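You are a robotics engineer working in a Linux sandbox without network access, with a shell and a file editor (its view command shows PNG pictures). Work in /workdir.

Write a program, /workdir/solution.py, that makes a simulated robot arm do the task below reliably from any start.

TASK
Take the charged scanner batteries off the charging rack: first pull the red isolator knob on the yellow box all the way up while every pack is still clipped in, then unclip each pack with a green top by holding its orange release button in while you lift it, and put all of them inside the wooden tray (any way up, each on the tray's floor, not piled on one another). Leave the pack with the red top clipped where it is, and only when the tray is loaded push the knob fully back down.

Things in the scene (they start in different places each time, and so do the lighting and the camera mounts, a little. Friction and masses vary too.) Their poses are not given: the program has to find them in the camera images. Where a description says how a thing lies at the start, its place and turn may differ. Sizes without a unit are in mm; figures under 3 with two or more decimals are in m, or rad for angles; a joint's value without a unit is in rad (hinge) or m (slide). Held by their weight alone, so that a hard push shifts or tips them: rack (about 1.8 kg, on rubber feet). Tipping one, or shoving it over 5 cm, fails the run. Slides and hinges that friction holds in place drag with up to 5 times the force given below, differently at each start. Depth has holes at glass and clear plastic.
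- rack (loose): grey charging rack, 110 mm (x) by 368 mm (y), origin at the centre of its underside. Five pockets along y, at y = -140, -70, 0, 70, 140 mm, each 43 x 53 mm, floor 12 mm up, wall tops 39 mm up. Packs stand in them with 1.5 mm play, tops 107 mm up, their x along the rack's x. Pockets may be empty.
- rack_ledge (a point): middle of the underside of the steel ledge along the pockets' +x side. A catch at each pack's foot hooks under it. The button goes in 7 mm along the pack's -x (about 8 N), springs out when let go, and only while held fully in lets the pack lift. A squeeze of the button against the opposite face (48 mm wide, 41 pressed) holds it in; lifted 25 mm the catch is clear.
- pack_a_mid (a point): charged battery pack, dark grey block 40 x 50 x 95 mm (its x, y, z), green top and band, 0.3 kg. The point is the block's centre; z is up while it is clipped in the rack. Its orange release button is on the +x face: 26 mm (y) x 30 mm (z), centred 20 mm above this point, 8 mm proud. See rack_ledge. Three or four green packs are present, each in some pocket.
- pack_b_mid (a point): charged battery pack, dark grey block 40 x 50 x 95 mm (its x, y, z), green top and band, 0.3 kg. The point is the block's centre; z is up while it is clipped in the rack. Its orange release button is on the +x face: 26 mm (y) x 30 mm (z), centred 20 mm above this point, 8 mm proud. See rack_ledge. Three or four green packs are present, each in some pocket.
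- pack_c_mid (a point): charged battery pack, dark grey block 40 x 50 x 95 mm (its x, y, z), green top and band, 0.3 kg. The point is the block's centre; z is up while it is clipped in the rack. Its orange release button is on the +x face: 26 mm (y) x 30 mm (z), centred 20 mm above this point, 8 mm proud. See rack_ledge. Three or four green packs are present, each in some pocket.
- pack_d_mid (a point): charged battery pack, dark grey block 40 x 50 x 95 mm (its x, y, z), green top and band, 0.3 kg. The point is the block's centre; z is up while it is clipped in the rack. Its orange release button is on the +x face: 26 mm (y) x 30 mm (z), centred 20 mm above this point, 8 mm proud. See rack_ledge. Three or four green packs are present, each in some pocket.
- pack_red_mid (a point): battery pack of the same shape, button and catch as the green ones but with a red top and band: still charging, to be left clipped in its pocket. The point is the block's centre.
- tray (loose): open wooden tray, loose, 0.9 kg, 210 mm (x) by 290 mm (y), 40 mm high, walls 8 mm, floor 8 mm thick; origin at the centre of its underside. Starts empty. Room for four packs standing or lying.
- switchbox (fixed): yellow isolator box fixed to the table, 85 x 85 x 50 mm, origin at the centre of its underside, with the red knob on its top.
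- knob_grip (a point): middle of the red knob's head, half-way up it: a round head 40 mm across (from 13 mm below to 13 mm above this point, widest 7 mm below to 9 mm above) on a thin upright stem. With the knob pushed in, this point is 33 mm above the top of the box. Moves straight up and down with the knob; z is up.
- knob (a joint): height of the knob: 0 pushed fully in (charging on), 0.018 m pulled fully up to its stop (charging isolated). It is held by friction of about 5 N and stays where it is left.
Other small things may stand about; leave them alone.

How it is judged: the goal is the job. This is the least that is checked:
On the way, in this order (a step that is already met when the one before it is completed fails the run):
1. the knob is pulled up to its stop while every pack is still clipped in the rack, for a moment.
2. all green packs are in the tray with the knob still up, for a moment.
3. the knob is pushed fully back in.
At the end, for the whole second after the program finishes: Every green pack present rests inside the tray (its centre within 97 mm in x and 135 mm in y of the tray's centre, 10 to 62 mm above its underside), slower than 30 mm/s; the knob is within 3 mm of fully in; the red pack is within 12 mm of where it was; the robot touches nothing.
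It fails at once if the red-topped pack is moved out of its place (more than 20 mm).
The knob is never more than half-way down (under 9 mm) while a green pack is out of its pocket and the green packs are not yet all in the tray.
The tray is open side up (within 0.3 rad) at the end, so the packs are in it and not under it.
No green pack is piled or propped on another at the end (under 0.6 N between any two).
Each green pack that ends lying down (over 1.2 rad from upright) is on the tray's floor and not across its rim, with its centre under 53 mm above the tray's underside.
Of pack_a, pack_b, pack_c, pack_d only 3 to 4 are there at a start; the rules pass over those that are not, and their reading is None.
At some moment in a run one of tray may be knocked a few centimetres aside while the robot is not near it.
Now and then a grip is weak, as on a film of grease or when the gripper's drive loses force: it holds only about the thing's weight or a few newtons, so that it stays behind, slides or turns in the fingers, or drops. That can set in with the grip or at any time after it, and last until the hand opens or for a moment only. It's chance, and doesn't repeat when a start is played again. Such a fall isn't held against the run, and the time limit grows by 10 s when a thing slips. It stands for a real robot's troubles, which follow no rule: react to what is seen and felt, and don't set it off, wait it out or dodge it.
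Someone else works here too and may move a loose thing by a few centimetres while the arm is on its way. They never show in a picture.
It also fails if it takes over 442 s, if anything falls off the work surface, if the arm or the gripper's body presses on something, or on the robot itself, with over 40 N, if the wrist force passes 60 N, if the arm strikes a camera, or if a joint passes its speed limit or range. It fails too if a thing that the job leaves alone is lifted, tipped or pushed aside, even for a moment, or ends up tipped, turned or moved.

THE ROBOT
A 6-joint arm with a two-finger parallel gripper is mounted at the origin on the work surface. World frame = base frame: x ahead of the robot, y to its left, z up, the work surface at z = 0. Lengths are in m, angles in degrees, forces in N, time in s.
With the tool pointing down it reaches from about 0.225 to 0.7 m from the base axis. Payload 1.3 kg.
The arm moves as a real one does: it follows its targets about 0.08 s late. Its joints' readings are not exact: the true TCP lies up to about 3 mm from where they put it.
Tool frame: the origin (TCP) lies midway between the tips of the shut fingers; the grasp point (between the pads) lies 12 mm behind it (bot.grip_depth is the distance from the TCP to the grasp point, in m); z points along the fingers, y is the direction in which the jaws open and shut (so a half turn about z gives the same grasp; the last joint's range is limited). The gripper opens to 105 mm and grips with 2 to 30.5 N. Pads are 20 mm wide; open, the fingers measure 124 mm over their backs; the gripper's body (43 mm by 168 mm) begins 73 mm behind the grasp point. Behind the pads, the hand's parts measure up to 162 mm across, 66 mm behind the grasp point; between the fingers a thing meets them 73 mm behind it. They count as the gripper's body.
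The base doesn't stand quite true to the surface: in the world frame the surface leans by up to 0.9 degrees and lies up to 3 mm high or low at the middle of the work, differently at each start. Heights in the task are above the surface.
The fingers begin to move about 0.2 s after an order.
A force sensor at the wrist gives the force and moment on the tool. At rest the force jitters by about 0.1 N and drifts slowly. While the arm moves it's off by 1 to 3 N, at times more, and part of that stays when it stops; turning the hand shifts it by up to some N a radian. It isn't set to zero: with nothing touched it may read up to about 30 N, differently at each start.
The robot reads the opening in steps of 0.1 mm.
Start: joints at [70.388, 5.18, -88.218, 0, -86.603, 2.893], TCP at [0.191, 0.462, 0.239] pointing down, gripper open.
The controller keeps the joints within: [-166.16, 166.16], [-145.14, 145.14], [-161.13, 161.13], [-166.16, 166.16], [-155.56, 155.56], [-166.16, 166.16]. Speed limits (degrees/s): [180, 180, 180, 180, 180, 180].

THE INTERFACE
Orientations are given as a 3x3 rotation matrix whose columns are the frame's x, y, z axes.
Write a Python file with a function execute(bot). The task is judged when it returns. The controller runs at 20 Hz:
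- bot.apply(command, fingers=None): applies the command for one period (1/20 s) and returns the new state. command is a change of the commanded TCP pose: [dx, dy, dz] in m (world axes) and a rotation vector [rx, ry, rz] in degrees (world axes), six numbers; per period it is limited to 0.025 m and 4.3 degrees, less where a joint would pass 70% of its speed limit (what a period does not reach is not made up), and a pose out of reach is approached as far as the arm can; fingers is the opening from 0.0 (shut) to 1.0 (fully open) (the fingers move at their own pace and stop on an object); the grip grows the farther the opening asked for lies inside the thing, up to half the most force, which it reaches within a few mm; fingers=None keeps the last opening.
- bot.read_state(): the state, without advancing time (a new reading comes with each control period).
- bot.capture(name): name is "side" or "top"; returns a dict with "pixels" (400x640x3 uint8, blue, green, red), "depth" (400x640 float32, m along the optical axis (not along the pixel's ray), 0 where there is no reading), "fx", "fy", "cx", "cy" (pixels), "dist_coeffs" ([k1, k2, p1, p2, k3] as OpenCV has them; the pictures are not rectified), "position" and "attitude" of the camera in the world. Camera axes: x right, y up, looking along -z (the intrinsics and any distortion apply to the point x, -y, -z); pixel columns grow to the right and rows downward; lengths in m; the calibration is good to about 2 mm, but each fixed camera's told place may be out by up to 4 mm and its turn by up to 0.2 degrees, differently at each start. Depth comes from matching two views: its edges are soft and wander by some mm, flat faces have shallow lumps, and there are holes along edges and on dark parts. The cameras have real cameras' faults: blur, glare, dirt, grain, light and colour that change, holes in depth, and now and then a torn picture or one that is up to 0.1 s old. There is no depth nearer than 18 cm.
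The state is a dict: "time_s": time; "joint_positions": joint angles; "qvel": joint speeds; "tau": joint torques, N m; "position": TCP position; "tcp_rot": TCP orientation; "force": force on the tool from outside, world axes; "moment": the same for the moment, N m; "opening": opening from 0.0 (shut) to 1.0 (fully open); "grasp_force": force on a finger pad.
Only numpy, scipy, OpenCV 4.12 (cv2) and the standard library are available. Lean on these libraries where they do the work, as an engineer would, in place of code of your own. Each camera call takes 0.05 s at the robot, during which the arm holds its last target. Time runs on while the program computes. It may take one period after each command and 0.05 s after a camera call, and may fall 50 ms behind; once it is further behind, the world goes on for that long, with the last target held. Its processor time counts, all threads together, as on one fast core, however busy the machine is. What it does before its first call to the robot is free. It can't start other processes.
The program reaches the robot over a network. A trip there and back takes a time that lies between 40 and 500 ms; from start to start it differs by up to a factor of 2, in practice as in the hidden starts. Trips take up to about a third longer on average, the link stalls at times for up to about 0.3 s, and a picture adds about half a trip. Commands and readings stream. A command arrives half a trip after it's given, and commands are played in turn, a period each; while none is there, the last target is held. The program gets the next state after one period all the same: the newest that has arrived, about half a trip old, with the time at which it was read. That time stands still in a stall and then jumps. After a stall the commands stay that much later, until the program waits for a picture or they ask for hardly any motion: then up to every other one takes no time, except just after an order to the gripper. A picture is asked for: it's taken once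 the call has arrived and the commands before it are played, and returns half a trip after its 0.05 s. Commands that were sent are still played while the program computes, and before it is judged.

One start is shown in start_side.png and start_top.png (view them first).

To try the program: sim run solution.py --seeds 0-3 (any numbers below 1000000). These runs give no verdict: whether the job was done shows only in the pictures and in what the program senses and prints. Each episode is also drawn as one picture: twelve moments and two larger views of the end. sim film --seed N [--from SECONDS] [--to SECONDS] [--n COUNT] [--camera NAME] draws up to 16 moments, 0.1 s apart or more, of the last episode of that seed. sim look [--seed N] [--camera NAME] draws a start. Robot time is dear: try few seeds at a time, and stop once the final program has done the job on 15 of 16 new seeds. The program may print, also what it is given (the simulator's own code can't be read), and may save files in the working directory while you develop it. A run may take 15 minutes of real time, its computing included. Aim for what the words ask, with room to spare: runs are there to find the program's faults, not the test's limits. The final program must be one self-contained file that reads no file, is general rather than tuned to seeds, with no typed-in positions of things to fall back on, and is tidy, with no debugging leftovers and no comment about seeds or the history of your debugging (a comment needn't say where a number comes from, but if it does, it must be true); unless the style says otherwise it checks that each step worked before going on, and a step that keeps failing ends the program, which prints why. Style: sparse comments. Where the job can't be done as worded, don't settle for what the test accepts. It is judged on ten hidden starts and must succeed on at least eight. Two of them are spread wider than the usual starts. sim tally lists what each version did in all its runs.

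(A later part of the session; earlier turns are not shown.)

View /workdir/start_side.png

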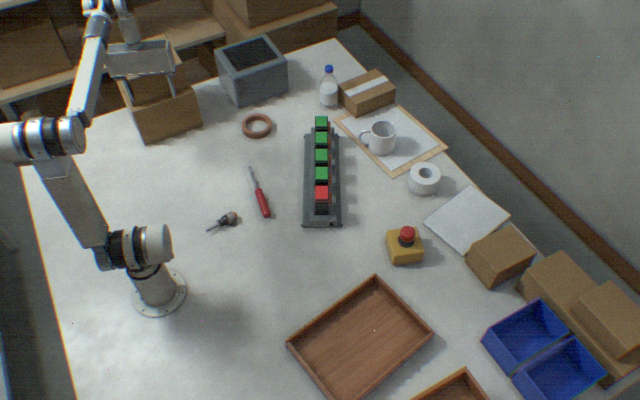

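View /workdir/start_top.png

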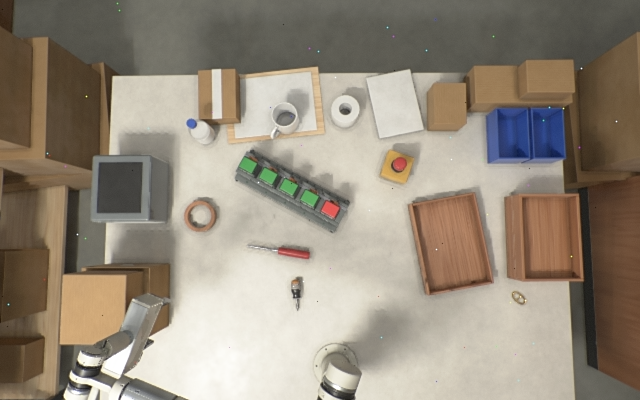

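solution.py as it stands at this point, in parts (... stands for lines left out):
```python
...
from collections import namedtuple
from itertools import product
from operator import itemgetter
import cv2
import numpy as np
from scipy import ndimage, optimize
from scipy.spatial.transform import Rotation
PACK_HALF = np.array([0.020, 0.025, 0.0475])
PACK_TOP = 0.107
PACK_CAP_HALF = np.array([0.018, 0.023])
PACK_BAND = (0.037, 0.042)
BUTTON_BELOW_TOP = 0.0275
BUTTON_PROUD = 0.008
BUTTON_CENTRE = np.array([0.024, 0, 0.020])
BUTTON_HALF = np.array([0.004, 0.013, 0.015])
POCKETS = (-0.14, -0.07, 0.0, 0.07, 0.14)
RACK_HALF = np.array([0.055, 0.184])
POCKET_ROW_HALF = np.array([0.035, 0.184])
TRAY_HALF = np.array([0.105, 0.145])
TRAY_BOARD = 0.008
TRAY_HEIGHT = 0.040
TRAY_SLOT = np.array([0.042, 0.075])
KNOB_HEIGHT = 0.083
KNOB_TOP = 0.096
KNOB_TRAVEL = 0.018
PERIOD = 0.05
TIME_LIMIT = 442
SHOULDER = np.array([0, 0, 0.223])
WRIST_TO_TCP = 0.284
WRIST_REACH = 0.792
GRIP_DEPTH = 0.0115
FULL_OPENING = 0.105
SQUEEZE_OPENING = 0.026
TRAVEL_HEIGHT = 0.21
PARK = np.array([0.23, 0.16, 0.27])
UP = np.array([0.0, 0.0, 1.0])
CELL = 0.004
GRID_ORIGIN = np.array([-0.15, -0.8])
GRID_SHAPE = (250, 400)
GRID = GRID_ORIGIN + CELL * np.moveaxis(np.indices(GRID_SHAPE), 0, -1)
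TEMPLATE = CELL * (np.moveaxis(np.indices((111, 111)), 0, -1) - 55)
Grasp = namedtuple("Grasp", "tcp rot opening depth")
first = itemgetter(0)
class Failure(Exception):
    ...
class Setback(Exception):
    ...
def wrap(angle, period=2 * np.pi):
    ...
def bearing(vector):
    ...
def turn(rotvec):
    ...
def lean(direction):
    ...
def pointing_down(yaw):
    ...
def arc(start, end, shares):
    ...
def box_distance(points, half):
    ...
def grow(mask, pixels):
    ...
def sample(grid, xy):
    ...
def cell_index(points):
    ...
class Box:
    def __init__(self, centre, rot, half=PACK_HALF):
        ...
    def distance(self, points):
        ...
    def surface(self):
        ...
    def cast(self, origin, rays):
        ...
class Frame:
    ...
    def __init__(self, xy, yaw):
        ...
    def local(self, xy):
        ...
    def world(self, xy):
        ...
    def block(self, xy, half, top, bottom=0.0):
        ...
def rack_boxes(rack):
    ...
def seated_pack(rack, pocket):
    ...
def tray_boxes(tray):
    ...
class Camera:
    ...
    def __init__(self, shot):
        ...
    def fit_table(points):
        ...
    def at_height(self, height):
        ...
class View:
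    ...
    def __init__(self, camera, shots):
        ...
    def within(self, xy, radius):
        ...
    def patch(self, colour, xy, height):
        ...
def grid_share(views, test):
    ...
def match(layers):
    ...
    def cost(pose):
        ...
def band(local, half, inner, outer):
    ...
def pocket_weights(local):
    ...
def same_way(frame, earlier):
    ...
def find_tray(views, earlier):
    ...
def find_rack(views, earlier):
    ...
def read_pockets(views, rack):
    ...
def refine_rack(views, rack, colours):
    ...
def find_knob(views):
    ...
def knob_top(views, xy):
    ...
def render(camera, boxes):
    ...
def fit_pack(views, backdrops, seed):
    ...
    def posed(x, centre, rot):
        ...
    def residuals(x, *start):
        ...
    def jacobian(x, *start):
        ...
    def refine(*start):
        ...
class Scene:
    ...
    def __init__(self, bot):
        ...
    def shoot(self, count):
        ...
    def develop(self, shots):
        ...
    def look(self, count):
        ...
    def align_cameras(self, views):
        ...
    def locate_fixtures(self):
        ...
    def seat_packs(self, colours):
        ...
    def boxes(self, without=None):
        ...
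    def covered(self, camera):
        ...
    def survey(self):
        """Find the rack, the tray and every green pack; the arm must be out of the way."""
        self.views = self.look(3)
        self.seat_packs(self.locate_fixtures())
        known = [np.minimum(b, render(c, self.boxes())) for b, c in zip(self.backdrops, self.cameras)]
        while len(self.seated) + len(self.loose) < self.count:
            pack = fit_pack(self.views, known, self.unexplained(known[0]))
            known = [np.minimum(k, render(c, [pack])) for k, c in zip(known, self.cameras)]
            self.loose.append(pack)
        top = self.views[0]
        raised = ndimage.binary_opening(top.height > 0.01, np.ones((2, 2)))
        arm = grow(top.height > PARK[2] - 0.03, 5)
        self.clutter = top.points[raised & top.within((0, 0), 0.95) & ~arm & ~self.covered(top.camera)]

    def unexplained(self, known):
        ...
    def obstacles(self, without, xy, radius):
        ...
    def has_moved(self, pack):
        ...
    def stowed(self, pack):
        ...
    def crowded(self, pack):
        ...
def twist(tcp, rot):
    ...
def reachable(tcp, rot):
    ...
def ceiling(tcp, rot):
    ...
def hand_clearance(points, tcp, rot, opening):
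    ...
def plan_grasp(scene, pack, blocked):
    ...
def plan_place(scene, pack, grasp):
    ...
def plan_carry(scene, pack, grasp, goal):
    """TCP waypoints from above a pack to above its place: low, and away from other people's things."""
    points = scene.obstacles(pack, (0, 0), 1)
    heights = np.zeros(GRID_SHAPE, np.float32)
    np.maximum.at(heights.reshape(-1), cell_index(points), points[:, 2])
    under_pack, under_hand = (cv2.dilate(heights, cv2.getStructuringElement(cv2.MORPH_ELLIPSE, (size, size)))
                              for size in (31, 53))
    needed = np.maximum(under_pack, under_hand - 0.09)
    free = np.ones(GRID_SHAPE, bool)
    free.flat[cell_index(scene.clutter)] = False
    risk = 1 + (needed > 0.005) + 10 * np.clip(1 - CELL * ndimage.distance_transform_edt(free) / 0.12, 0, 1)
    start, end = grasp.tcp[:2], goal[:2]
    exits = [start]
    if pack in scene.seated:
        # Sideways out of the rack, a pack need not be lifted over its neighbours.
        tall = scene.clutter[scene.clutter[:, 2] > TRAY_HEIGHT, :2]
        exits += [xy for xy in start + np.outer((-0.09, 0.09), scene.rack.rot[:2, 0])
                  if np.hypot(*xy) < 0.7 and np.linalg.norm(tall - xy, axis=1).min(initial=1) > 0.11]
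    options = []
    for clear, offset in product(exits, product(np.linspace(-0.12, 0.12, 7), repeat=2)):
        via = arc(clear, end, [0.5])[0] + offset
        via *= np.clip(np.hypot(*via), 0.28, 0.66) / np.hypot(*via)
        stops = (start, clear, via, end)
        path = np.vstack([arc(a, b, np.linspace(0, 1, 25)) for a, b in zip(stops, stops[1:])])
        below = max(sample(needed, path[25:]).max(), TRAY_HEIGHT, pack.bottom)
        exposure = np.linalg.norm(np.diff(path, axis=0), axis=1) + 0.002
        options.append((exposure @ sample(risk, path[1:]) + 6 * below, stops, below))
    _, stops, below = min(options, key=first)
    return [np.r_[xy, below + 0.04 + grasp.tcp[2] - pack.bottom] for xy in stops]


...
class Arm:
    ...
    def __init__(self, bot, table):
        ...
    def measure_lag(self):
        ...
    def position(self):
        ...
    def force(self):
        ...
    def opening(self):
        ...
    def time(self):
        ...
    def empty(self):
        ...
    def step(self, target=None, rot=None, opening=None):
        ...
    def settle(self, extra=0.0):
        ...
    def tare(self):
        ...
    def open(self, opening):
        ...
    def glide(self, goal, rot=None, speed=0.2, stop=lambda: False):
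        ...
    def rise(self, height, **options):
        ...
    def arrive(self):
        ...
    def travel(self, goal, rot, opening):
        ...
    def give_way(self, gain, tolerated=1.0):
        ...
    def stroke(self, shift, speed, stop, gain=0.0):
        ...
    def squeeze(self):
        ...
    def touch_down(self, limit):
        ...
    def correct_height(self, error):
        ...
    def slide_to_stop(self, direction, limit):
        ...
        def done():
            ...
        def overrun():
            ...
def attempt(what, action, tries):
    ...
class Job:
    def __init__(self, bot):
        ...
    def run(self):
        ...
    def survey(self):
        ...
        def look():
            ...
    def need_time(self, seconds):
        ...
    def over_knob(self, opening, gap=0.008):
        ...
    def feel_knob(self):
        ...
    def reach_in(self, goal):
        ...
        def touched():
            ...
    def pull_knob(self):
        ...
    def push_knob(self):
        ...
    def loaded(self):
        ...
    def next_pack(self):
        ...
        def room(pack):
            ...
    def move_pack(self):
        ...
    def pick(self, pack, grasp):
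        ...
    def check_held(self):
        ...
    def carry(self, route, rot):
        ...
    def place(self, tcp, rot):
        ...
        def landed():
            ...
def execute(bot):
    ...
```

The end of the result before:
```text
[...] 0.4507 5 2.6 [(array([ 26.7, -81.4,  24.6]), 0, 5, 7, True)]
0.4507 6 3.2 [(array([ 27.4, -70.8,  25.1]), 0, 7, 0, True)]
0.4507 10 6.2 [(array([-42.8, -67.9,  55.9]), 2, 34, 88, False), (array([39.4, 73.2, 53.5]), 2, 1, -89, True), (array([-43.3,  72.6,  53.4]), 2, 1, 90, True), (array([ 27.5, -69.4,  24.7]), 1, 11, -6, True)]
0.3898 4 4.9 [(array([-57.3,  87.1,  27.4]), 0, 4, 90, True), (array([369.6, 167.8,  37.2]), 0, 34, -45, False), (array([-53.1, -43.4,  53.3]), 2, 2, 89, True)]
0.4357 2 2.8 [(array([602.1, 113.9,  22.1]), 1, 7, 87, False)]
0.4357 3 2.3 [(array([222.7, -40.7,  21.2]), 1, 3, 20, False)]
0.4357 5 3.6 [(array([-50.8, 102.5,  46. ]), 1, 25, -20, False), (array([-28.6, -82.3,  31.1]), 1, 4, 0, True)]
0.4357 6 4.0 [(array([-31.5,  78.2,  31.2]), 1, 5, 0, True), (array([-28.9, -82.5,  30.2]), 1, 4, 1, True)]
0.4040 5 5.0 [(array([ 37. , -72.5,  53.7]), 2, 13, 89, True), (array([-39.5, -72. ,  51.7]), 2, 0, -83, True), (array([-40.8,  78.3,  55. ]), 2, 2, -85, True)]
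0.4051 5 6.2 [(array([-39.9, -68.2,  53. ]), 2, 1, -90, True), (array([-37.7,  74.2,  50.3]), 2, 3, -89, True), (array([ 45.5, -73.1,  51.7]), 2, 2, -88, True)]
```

```bash
cd /workdir; python3 - <<'E'
s=open('solution.py').read()
def rep(a,b):
    global s
    assert s.count(a)==1,a
    s=s.replace(a,b)
rep('''        while len(self.seated) + len(self.loose) < self.count:
            pack = fit_pack(self.views, known, self.unexplained(known[0]))
            known = [np.minimum(k, render(c, [pack])) for k, c in zip(known, self.cameras)]
            self.loose.append(pack)
''','''
        def one_more(others):
            depths = [np.minimum(k, render(c, others)) for k, c in zip(known, self.cameras)] if others else known
            return fit_pack(self.views, depths, self.unexplained(depths[0]))

        while len(self.seated) + len(self.loose) < self.count:
            self.loose.append(one_more(self.loose))
        # An early fit may have been drawn towards a neighbour that was not yet accounted for.
        for i, pack in enumerate(self.loose[:-1]):
            if not self.stowed(pack) or self.crowded(pack):
                self.loose[i] = one_more(self.loose[:i] + self.loose[i + 1:])
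''')
rep("+ 6 * below","+ 9 * below")
open('solution.py','w').write(s)
E
python3 rp.py 0.4507:10,11; cat solution.py dbg_tail.py > dbg.py; time sim run dbg.py --seeds 12-17 | grep -v "touch_down\|drawn"
```

```text
0.4507 10 6.3 [(array([-61.4, -70.4,  53.6]), 2, 2, 1, True), (array([39.4, 73.2, 53.5]), 2, 1, -89, True), (array([-43.3,  72.6,  53.4]), 2, 1, 90, True), (array([ 27.5, -69.4,  24.7]), 1, 11, -6, True)]
0.4507 11 5.9 [(array([-61. , -71.6,  55.4]), 2, 1, -1, True), (array([-43.2,  72.5,  54.2]), 2, 1, 86, True), (array([39.8, 72.9, 53.6]), 2, 1, -86, True), (array([ 28.8, -69.6,  25.3]), 1, 11, -6, True)]
seed 12: ran (202.05 s, 19.59 s of it while the program computed)
  peaks (forces smoothed over 0.04 s; joint_speed as a share of its limit): {'wrist_N': 30.35, 'joint_speed': 0.5}; upsets: ['tray knocked at 12.0 s']
  printed:
        stroke t=16 True d [ -0.2  -0.1 -19.6] h 93.1 peak [-2.2  0.1  4.2] open 0.5 gf 1.9
        squeeze t=25 None d [-0.2 -1.   0. ] h 70.6 peak [-0.7 -4.5 -1.1] open 39.8 gf 15.3
        slide_to_stop t=28 True d [-0.2  0.  17.9] h 88.5 peak [ -0.2   1.7 -17.6] open 39.8 gf 15.3
    tag 0.4060
    S1 t=38 cpu=1.7 rise=15.8 rack [513.4 152.9] -8.6 tray [ 401.  -210.9] seated 4
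      pick [492.4  14.5  68. ] tilt 0 0.08 0.039 room 12.0 lag 0.54
        squeeze t=50 None d [ 1.2 -0.4  0.9] h 70.0 peak [ 6.  -1.2  2.7] open 40.7 gf 15.1
        stroke t=53 False d [ 5.3 -0.3 29. ] h 99.0 peak [ 9.  -1.8 -5.5] open 40.6 gf 15.1
        stroke t=62 True d [  0.1  -0.1 -15.3] h 66.3 peak [-1.1  0.9  4.6] open 40.6 gf 15.0
    S2 t=72 cpu=2.3 rise=16.1 rack [513.3 152.7] -8.5 tray [ 400.7 -210.8] seated 3 |[-44  79  52] ax2 t4 ok
      pick [503.   83.4  68. ] tilt 0 0.08 0.039 room 12.0 lag 0.54
        squeeze t=84 None d [ 0.1 -0.2  0.1] h 69.2 peak [-3.3  1.2  4.1] open 40.5 gf 15.2
        stroke t=87 False d [-0.6  0.4 30. ] h 99.2 peak [-3.3  0.9  4.1] open 40.3 gf 15.2
        stroke t=96 True d [  0.6  -0.3 -17.4] h 65.2 peak [-0.8  0.9  5.1] open 40.5 gf 15.2
    S3 t=108 cpu=2.9 rise=16.3 rack [513.3 152.8] -8.7 tray [ 400.6 -210.4] seated 2 |[-43  79  51] ax2 t3 ok |[-43 -67  54] ax2 t2 ok
      pick [513.3 152.8  68. ] tilt 0 0.08 0.039 room 12.0 lag 0.54
        squeeze t=119 None d [ 0.4 -0.1  0.1] h 69.2 peak [-3.1  0.5  4. ] open 40.5 gf 15.2
        stroke t=122 False d [-0.6  0.3 30.2] h 99.4 peak [-3.   0.6  4.1] open 40.3 gf 15.2
        stroke t=132 True d [  0.4  -0.  -15.9] h 65.9 peak [-1.3 -0.   5. ] open 40.5 gf 15.2
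    S4 t=142 cpu=3.5 rise=16.0 rack [514.6 152.7] -8.2 tray [ 401.2 -210.2] seated 1 |[-43  79  54] ax2 t3 ok |[-44 -67  53] ax2 t2 ok |[40 79 54] ax2 t3 ok
      pick [534.5 291.3  68. ] tilt 0 0.08 0.039 room 12.0 lag 0.54
        squeeze t=155 None d [-0.3  0.1  0.1] h 69.2 peak [-3.6  1.2  6.6] open 40.5 gf 15.2
        stroke t=158 False d [-1.6  0.9 30.3] h 99.4 peak [-2.9  1.3  6.3] open 40.3 gf 15.2
        stroke t=168 True d [  0.7  -0.2 -15.9] h 65.7 peak [-1.9  0.1  5.3] open 40.3 gf 15.2
    S5 t=180 cpu=4.0 rise=17.1 rack [514.4 151.5] -8.3 tray [ 400.9 -210.7] seated 0 |[-42 -67  53] ax2 t2 ok |[ 48 -69  52] ax2 t3 ok |[-42  80  54] ax2 t3 ok |[39 80 53] ax2 t1 ok
        slide_to_stop t=189 True d [  0.1  -0.  -27.3] h 95.6 peak [-7.3  0.4 15.6] open 0.5 gf 8.1
    S6 t=201 cpu=4.5 rise=-2.0 rack [514.6 151.4] -8.3 tray [ 401.3 -210.8] seated 0 |[-42 -67  54] ax2 t2 ok |[ 48 -68  53] ax2 t1 ok |[-43  80  53] ax2 t4 ok |[40 79 54] ax2 t3 ok
    Done: the green packs are in the tray and the knob is back in.
seed 13: ran (168.77 s, 16.24 s of it while the program computed)
  peaks (forces smoothed over 0.04 s; joint_speed as a share of its limit): {'wrist_N': 30.7, 'joint_speed': 0.35}; upsets: ['tray was moved 32 mm at 55.0 s', 'tray knocked at 65.3 s']
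  printed:
        stroke t=16 True d [ -0.2  -0.1 -18.3] h 94.4 peak [-2.   0.4  3.4] open 0.5 gf 1.7
        squeeze t=24 None d [-0.2 -1.1  0. ] h 70.6 peak [-0.7 -5.3 -1. ] open 39.4 gf 15.2
        slide_to_stop t=28 True d [ 0.1 -0.1 18.1] h 88.7 peak [  0.    1.7 -18.6] open 39.4 gf 15.3
    tag 0.4448
    S1 t=37 cpu=1.5 rise=15.1 rack [577.9 159.2] -12.1 tray [ 429.2 -362.6] seated 3
      pick [563.2  90.7  68. ] tilt 0 0.08 0.039 room 12.0 lag 0.49
        squeeze t=49 None d [-2.1  0.3  0.1] h 69.2 peak [-10.5   1.8  11.7] open 40.6 gf 15.2
        stroke t=52 False d [-1.4  1.  31.1] h 100.3 peak [-1.2  1.7  5.5] open 40.5 gf 15.2
        stroke t=63 True d [  0.6  -0.7 -15.7] h 65.1 peak [-0.3  1.   4.9] open 40.6 gf 15.2
    S2 t=74 cpu=2.5 rise=15.4 rack [578.  159.2] -12.1 tray [ 424.3 -403. ] seated 2 |[ 41 -79  53] ax2 t2 ok
      pick [592.6 227.6  68. ] tilt 0 0.08 0.039 room 12.0 lag 0.49
        squeeze t=86 None d [ 0.6 -0.4  0.2] h 69.3 peak [-2.   0.4  3.9] open 40.5 gf 15.2
        stroke t=88 False d [-0.6  0.7 31. ] h 100.3 peak [ 0.4  2.1 -4.5] open 40.5 gf 15.2
        stroke t=99 True d [  0.8  -0.4 -15.8] h 64.6 peak [-0.1  1.1  5.6] open 40.5 gf 15.2
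    S3 t=110 cpu=2.9 rise=16.6 rack [578.4 159.3] -12.0 tray [ 424.  -403.3] seated 1 |[ 39 -80  52] ax2 t0 ok |[37 72 50] ax2 t4 ok
      pick [607.4 296.3  68. ] tilt 0 0.08 0.039 room 12.0 lag 0.49
        squeeze t=122 None d [ 0.7 -0.4  0.2] h 69.3 peak [-1.4 -0.   3.5] open 40.5 gf 15.2
        stroke t=125 False d [-0.6  0.7 30.6] h 99.9 peak [ 0.9  2.3 -4.1] open 40.5 gf 15.2
        stroke t=136 True d [  0.6  -0.6 -14.6] h 65.6 peak [-0.3  0.9  5.3] open 40.5 gf 15.2
    S4 t=147 cpu=3.4 rise=14.8 rack [578.5 159.2] -12.0 tray [ 424.  -403.4] seated 0 |[ 40 -80  50] ax2 t1 ok |[-46 -76  52] ax2 t2 ok |[37 73 51] ax2 t3 ok
        slide_to_stop t=157 True d [ -0.1   0.  -24.5] h 96.0 peak [-6.9  2.1 17.3] open 0.5 gf 8.6
    S5 t=167 cpu=3.9 rise=-0.3 rack [578.1 158.7] -11.9 tray [ 424.4 -403.1] seated 0 |[-47 -76  52] ax2 t2 ok |[ 40 -80  51] ax2 t2 ok |[38 72 51] ax2 t2 ok
    Done: the green packs are in the tray and the knob is back in.
seed 14: ran (192.45 s, 18.89 s of it while the program computed)
  peaks (forces smoothed over 0.04 s; joint_speed as a share of its limit): {'wrist_N': 29.99, 'joint_speed': 0.5}; upsets: ['tray knocked at 23.1 s']
  printed:
        stroke t=14 True d [ -0.1  -0.2 -21.2] h 91.1 peak [-2.3  0.7  3.4] open 0.5 gf 1.8
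        squeeze t=22 None d [-0.1 -0.8 -0. ] h 70.6 peak [-0.3 -4.5 -0.8] open 39.5 gf 15.3
        slide_to_stop t=26 True d [-0.2  0.  17.6] h 88.1 peak [ -1.3   1.6 -20.7] open 39.5 gf 15.3
    tag 0.4215
    S1 t=34 cpu=1.6 rise=16.3 rack [607.9 236.3] 23.6 tray [ 409.5 -246.5] seated 4
      pick [663.9 107.9  68. ] tilt 0 0.08 0.039 room 12.0 lag 0.43
        squeeze t=46 None d [ 0.1 -0.2  0.3] h 69.3 peak [4.6 2.3 1.9] open 40.3 gf 15.2
        stroke t=49 False d [ 3.1  1.5 29.6] h 99.0 peak [ 6.7  3.2 -5.2] open 40.3 gf 15.2
        stroke t=59 True d [  0.4  -0.5 -13.7] h 65.7 peak [-1.4  0.5  5.7] open 40.5 gf 15.2
    S2 t=67 cpu=2.1 rise=14.9 rack [608.  235.8] 23.6 tray [ 409.9 -246.4] seated 3 |[-44  83  53] ax2 t4 ok
      pick [608.  235.8  68. ] tilt 0 0.08 0.039 room 12.0 lag 0.43
        squeeze t=79 None d [0.3 0.1 0.1] h 69.2 peak [3.1 2.  0.6] open 40.5 gf 15.2
        stroke t=82 False d [-0.   0.  30.2] h 99.4 peak [ 2.9  0.9 -4.6] open 40.3 gf 15.2
        stroke t=92 True d [  0.7  -0.4 -14.6] h 64.9 peak [-1.5  0.5  5.3] open 40.5 gf 15.2
    S3 t=102 cpu=3.0 rise=15.3 rack [608.4 236. ] 23.7 tray [ 409.4 -246.5] seated 2 |[-41 -70  50] ax2 t1 ok |[-44  81  52] ax2 t2 ok
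      pick [580.2 300.   68. ] tilt 0 0.08 0.039 room 12.0 lag 0.43
        squeeze t=114 None d [0.3 0.2 0.1] h 69.2 peak [ 2.7  1.7 -0.3] open 40.5 gf 15.3
        stroke t=116 False d [-0.2 -0.1 31.5] h 100.7 peak [ 1.6  0.5 -5. ] open 40.3 gf 15.2
        stroke t=127 True d [  0.5  -0.2 -13.9] h 65.5 peak [-1.4  0.2  5.9] open 40.5 gf 15.3
    S4 t=136 cpu=3.5 rise=15.9 rack [608.2 236. ] 23.7 tray [ 409.4 -246.3] seated 1 |[-43  81  53] ax2 t1 ok |[-42 -71  50] ax2 t1 ok |[42 81 50] ax2 t1 ok
      pick [551.9 364.1  68. ] tilt 0 0.08 0.039 room 12.0 lag 0.43
        squeeze t=148 None d [0.2 0.3 0.1] h 69.2 peak [2.6 1.3 0.6] open 40.5 gf 15.2
        stroke t=151 False d [-0.2 -0.2 31.5] h 100.7 peak [ 1.5  0.5 -3.3] open 40.3 gf 15.2
        stroke t=161 True d [  0.8  -0.3 -14.8] h 64.8 peak [-1.6  0.6  5.8] open 40.5 gf 15.3
    S5 t=172 cpu=4.1 rise=15.4 rack [608.6 236.8] 23.2 tray [ 409.3 -246.3] seated 0 |[40 82 51] ax2 t6 ok |[-41 -71  52] ax2 t3 ok |[-44  81  52] ax2 t2 ok |[ 39 -71  52] ax2 t1 ok
        slide_to_stop t=181 True d [  0.2  -0.3 -25.4] h 95.3 peak [-7.5  0.8 19.8] open 0.5 gf 10.0
    S6 t=191 cpu=3.8 rise=-1.3 rack [608.7 236.8] 23.2 tray [ 409.1 -246.5] seated 0 |[-41 -71  52] ax2 t2 ok |[-44  81  52] ax2 t2 ok |[41 81 51] ax2 t1 ok |[ 41 -72  51] ax2 t1 ok
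    Done: the green packs are in the tray and the knob is back in.
seed 15: ran (165.67 s, 14.72 s of it while the program computed)
  peaks (forces smoothed over 0.04 s; joint_speed as a share of its limit): {'wrist_N': 31.32, 'joint_speed': 0.44}; upsets: ['tray knocked at 33.8 s']
  printed:
        stroke t=16 True d [ -0.3   0.1 -20.1] h 93.0 peak [-1.8  0.8  3.4] open 0.5 gf 1.6
        squeeze t=23 None d [-0.1 -0.5  0. ] h 70.6 peak [-0.9 -3.6 -0.2] open 39.4 gf 15.3
        slide_to_stop t=28 True d [-0.1 -0.2 17.9] h 88.5 peak [ -1.    1.2 -22.7] open 39.4 gf 15.3
    tag 0.4017
    S1 t=37 cpu=1.6 rise=16.1 rack [500.5 179.4] -17.3 tray [ 345.7 -393.5] seated 3
      pick [458.8  45.7  68. ] tilt 0 0.08 0.039 room 12.0 lag 0.52
        squeeze t=49 None d [ 0.3 -0.2  0.3] h 69.4 peak [-2.   1.8  6.6] open 40.3 gf 15.3
        stroke t=51 False d [ 1.9  0.1 30.5] h 99.9 peak [ 6.2 -1.1 -4.9] open 40.3 gf 15.2
        stroke t=62 True d [  0.3  -0.3 -16.5] h 64.8 peak [-0.3  1.7  5.7] open 40.3 gf 15.3
    S2 t=72 cpu=2.3 rise=18.0 rack [500.3 179.3] -17.3 tray [ 344.7 -392.8] seated 2 |[-40  76  50] ax2 t1 ok
      pick [479.5 112.5  68. ] tilt 0 0.08 0.039 room 12.0 lag 0.52
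        squeeze t=84 None d [ 0.3 -0.4  0.2] h 69.3 peak [-1.9  0.4  5.7] open 40.5 gf 15.3
        stroke t=86 False d [-0.2  0.6 30.1] h 99.4 peak [-1.9  0.6  5.5] open 40.3 gf 15.2
        stroke t=97 True d [  0.5  -0.5 -16.8] h 64.3 peak [-0.9  1.2  5.6] open 40.3 gf 15.3
    S3 t=108 cpu=2.9 rise=16.9 rack [500.7 179.2] -17.2 tray [ 345.3 -392.8] seated 1 |[-38  76  51] ax2 t3 ok |[-37 -70  51] ax2 t2 ok
      pick [500.7 179.2  68. ] tilt 0 0.08 0.039 room 12.0 lag 0.52
        squeeze t=120 None d [ 0.4 -0.2  0.2] h 69.3 peak [-1.8  0.4  4.4] open 40.5 gf 15.3
        stroke t=122 False d [-0.3  0.5 30.6] h 99.9 peak [ 1.2  2.9 -3.9] open 40.3 gf 15.2
        stroke t=133 True d [  0.4  -0.4 -15.9] h 64.9 peak [-0.1  2.   5.9] open 40.3 gf 15.3
    S4 t=144 cpu=3.5 rise=16.5 rack [500.  179.3] -17.4 tray [ 345.4 -393.4] seated 0 |[-38  75  50] ax2 t3 ok |[-37 -70  51] ax2 t1 ok |[45 78 51] ax2 t2 ok
        slide_to_stop t=154 True d [ -0.3   0.2 -27.6] h 95.6 peak [-5.9  4.  19.3] open 0.5 gf 9.5
    S5 t=164 cpu=3.3 rise=0.2 rack [500.  178.9] -17.3 tray [ 344.4 -393.1] seated 0 |[-37  75  52] ax2 t3 ok |[45 77 53] ax2 t2 ok |[-38 -71  50] ax2 t2 ok
    Done: the green packs are in the tray and the knob is back in.
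seed 16: ran (168.0 s, 15.42 s of it while the program computed)
  peaks (forces smoothed over 0.04 s; joint_speed as a share of its limit): {'wrist_N': 31.96, 'joint_speed': 0.49}; upsets: ['tray was moved 20 mm at 54.2 s']
  printed:
        stroke t=15 True d [ -0.1  -0.2 -14.7] h 97.9 peak [-2.3  0.5  3.6] open 0.5 gf 1.8
        squeeze t=23 None d [0.4 2.1 0. ] h 70.6 peak [0.4 2.9 0. ] open 39.6 gf 15.2
        slide_to_stop t=28 True d [-0.1  0.2 18.2] h 88.8 peak [ -0.2   1.8 -21.7] open 39.6 gf 15.2
    tag 0.4126
    S1 t=37 cpu=1.6 rise=17.3 rack [449.6 269.7] -1.4 tray [ 392.8 -206.9] seated 3
      pick [446.2 129.8  68. ] tilt 0 0.08 0.039 room 12.0 lag 0.58
        squeeze t=49 None d [ 0.3 -0.   0.2] h 69.3 peak [-1.8  0.   5.7] open 40.5 gf 15.3
        stroke t=52 False d [-0.1  0.1 30. ] h 99.3 peak [-1.6 -0.2  5.6] open 40.3 gf 15.2
        stroke t=62 True d [  0.7  -0.5 -17.3] h 64.7 peak [-1.3  0.8  5.6] open 40.5 gf 15.2
    S2 t=73 cpu=1.8 rise=18.2 rack [449.7 269.9] -1.2 tray [ 412.9 -210.4] seated 2 |[ 38 -80  54] ax2 t3 ok
      pick [448.2 199.9  68. ] tilt 0 0.08 0.039 room 12.0 lag 0.58
        squeeze t=84 None d [ 0.4 -0.2  0.1] h 69.2 peak [-2.1 -0.1  3.5] open 40.5 gf 15.2
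        stroke t=87 False d [-0.6  0.2 29.4] h 98.6 peak [ 1.4  1.3 -4.4] open 40.5 gf 15.2
        stroke t=98 True d [  0.6  -0.4 -16.3] h 65.1 peak [-1.8  0.6  4.8] open 40.5 gf 15.2
    S3 t=109 cpu=2.8 rise=17.2 rack [449.6 270. ] -1.1 tray [ 412.8 -210.3] seated 1 |[-42 -82  51] ax2 t6 ok |[ 37 -80  53] ax2 t3 ok
      pick [451. 340.  68.] tilt 0 0.08 0.039 room 12.0 lag 0.58
        squeeze t=121 None d [0.1 0.4 0.2] h 69.3 peak [-1.7  0.3  4.3] open 40.5 gf 15.3
        stroke t=123 False d [-0.2 -0.1 29.8] h 99.1 peak [ 0.3  2.9 -4. ] open 40.3 gf 15.2
        stroke t=134 True d [  0.7  -0.2 -17.3] h 64.8 peak [-1.2  0.7  4.7] open 40.5 gf 15.2
    S4 t=145 cpu=3.5 rise=16.9 rack [450.2 269.1] -1.3 tray [ 412.8 -210.6] seated 0 |[-43 -81  52] ax2 t5 ok |[ 37 -80  53] ax2 t3 ok |[40 69 51] ax2 t2 ok
        slide_to_stop t=155 True d [ -0.1  -0.  -26.7] h 95.9 peak [-7.5 -0.1 19.6] open 0.5 gf 9.8
    S5 t=167 cpu=3.5 rise=0.8 rack [450.2 269.2] -1.1 tray [ 412.6 -210.4] seated 0 |[-42 -80  51] ax2 t5 ok |[ 38 -80  54] ax2 t3 ok |[41 69 52] ax2 t1 ok
    Done: the green packs are in the tray and the knob is back in.
seed 17: ran (157.06 s, 15.98 s of it while the program computed)
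  peaks (forces smoothed over 0.04 s; joint_speed as a share of its limit): {'wrist_N': 30.19, 'joint_speed': 0.34}; upsets: ['tray knocked at 23.1 s']
  printed:
        stroke t=14 True d [ -0.1  -0.2 -19.9] h 91.5 peak [-2.7  0.5  3.8] open 0.5 gf 2.0
        squeeze t=21 None d [-0.  -0.5  0. ] h 69.6 peak [-0.9 -4.5  0.2] open 39.5 gf 15.2
        slide_to_stop t=25 True d [-0.1 -0.2 17. ] h 86.6 peak [ -1.3   1.2 -20.6] open 39.5 gf 15.3
    tag 0.4338
    S1 t=33 cpu=1.7 rise=16.5 rack [597.9 225.3] -12.2 tray [ 482.6 -296.9] seated 3
      pick [568.4  88.4  68. ] tilt 0 0.08 0.039 room 12.0 lag 0.39
        squeeze t=45 None d [ 0.7 -0.4  0.7] h 68.8 peak [ 5.1 -0.6  2.3] open 40.5 gf 15.2
        stroke t=47 False d [ 5.5 -0.4 32.9] h 101.8 peak [ 9.4 -0.7 -3.8] open 40.3 gf 15.2
        stroke t=57 True d [  0.6  -0.5 -13.7] h 64.5 peak [-1.1  0.4  5.2] open 40.3 gf 15.2
    S2 t=67 cpu=2.4 rise=15.9 rack [596.7 225.1] -12.4 tray [ 483.  -296.8] seated 2 |[-44 -68  49] ax2 t2 ok
      pick [596.7 225.1  68. ] tilt 0 0.08 0.039 room 12.0 lag 0.39
        squeeze t=78 None d [ 0.5 -0.4  0.2] h 68.2 peak [-2.   0.6  3.3] open 40.5 gf 15.2
        stroke t=81 False d [-0.5  0.5 32. ] h 100.2 peak [ 0.9  2.1 -4. ] open 40.3 gf 15.2
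        stroke t=91 True d [  0.4  -0.3 -13.4] h 64.5 peak [-1.6  0.7  5.1] open 40.3 gf 15.2
    S3 t=101 cpu=2.9 rise=16.8 rack [596.9 224.6] -12.3 tray [ 483.1 -296. ] seated 1 |[-44 -68  48] ax2 t2 ok |[-44  82  50] ax2 t2 ok
      pick [611.8 293.   68. ] tilt 0 0.08 0.039 room 12.0 lag 0.39
        squeeze t=112 None d [ 0.5 -0.5  0.2] h 68.2 peak [-3.   0.8  3.3] open 40.5 gf 15.2
        stroke t=115 False d [-0.7  0.8 32. ] h 100.2 peak [ 0.9  3.  -3.5] open 40.3 gf 15.2
        stroke t=126 True d [  0.7  -0.4 -14. ] h 64.1 peak [-1.3  0.6  4.8] open 40.3 gf 15.2
    S4 t=137 cpu=3.9 rise=15.8 rack [597.  224.9] -12.3 tray [ 483.3 -296.6] seated 0 |[ 40 -67  54] ax2 t3 ok |[-44 -68  48] ax2 t2 ok |[-44  82  50] ax2 t1 ok
        slide_to_stop t=146 True d [  0.1   0.2 -25.5] h 94.6 peak [-7.1  2.6 18.9] open 0.5 gf 9.5
    S5 t=156 cpu=3.7 rise=-0.9 rack [596.6 224.9] -12.3 tray [ 483.1 -296.8] seated 0 |[-44 -68  52] ax2 t3 ok |[ 42 -68  53] ax2 t2 ok |[-43  82  50] ax2 t2 ok
    Done: the green packs are in the tray and the knob is back in.
6 run

real	7m31.422s
user	0m0.038s
sys	0m0.003s
```

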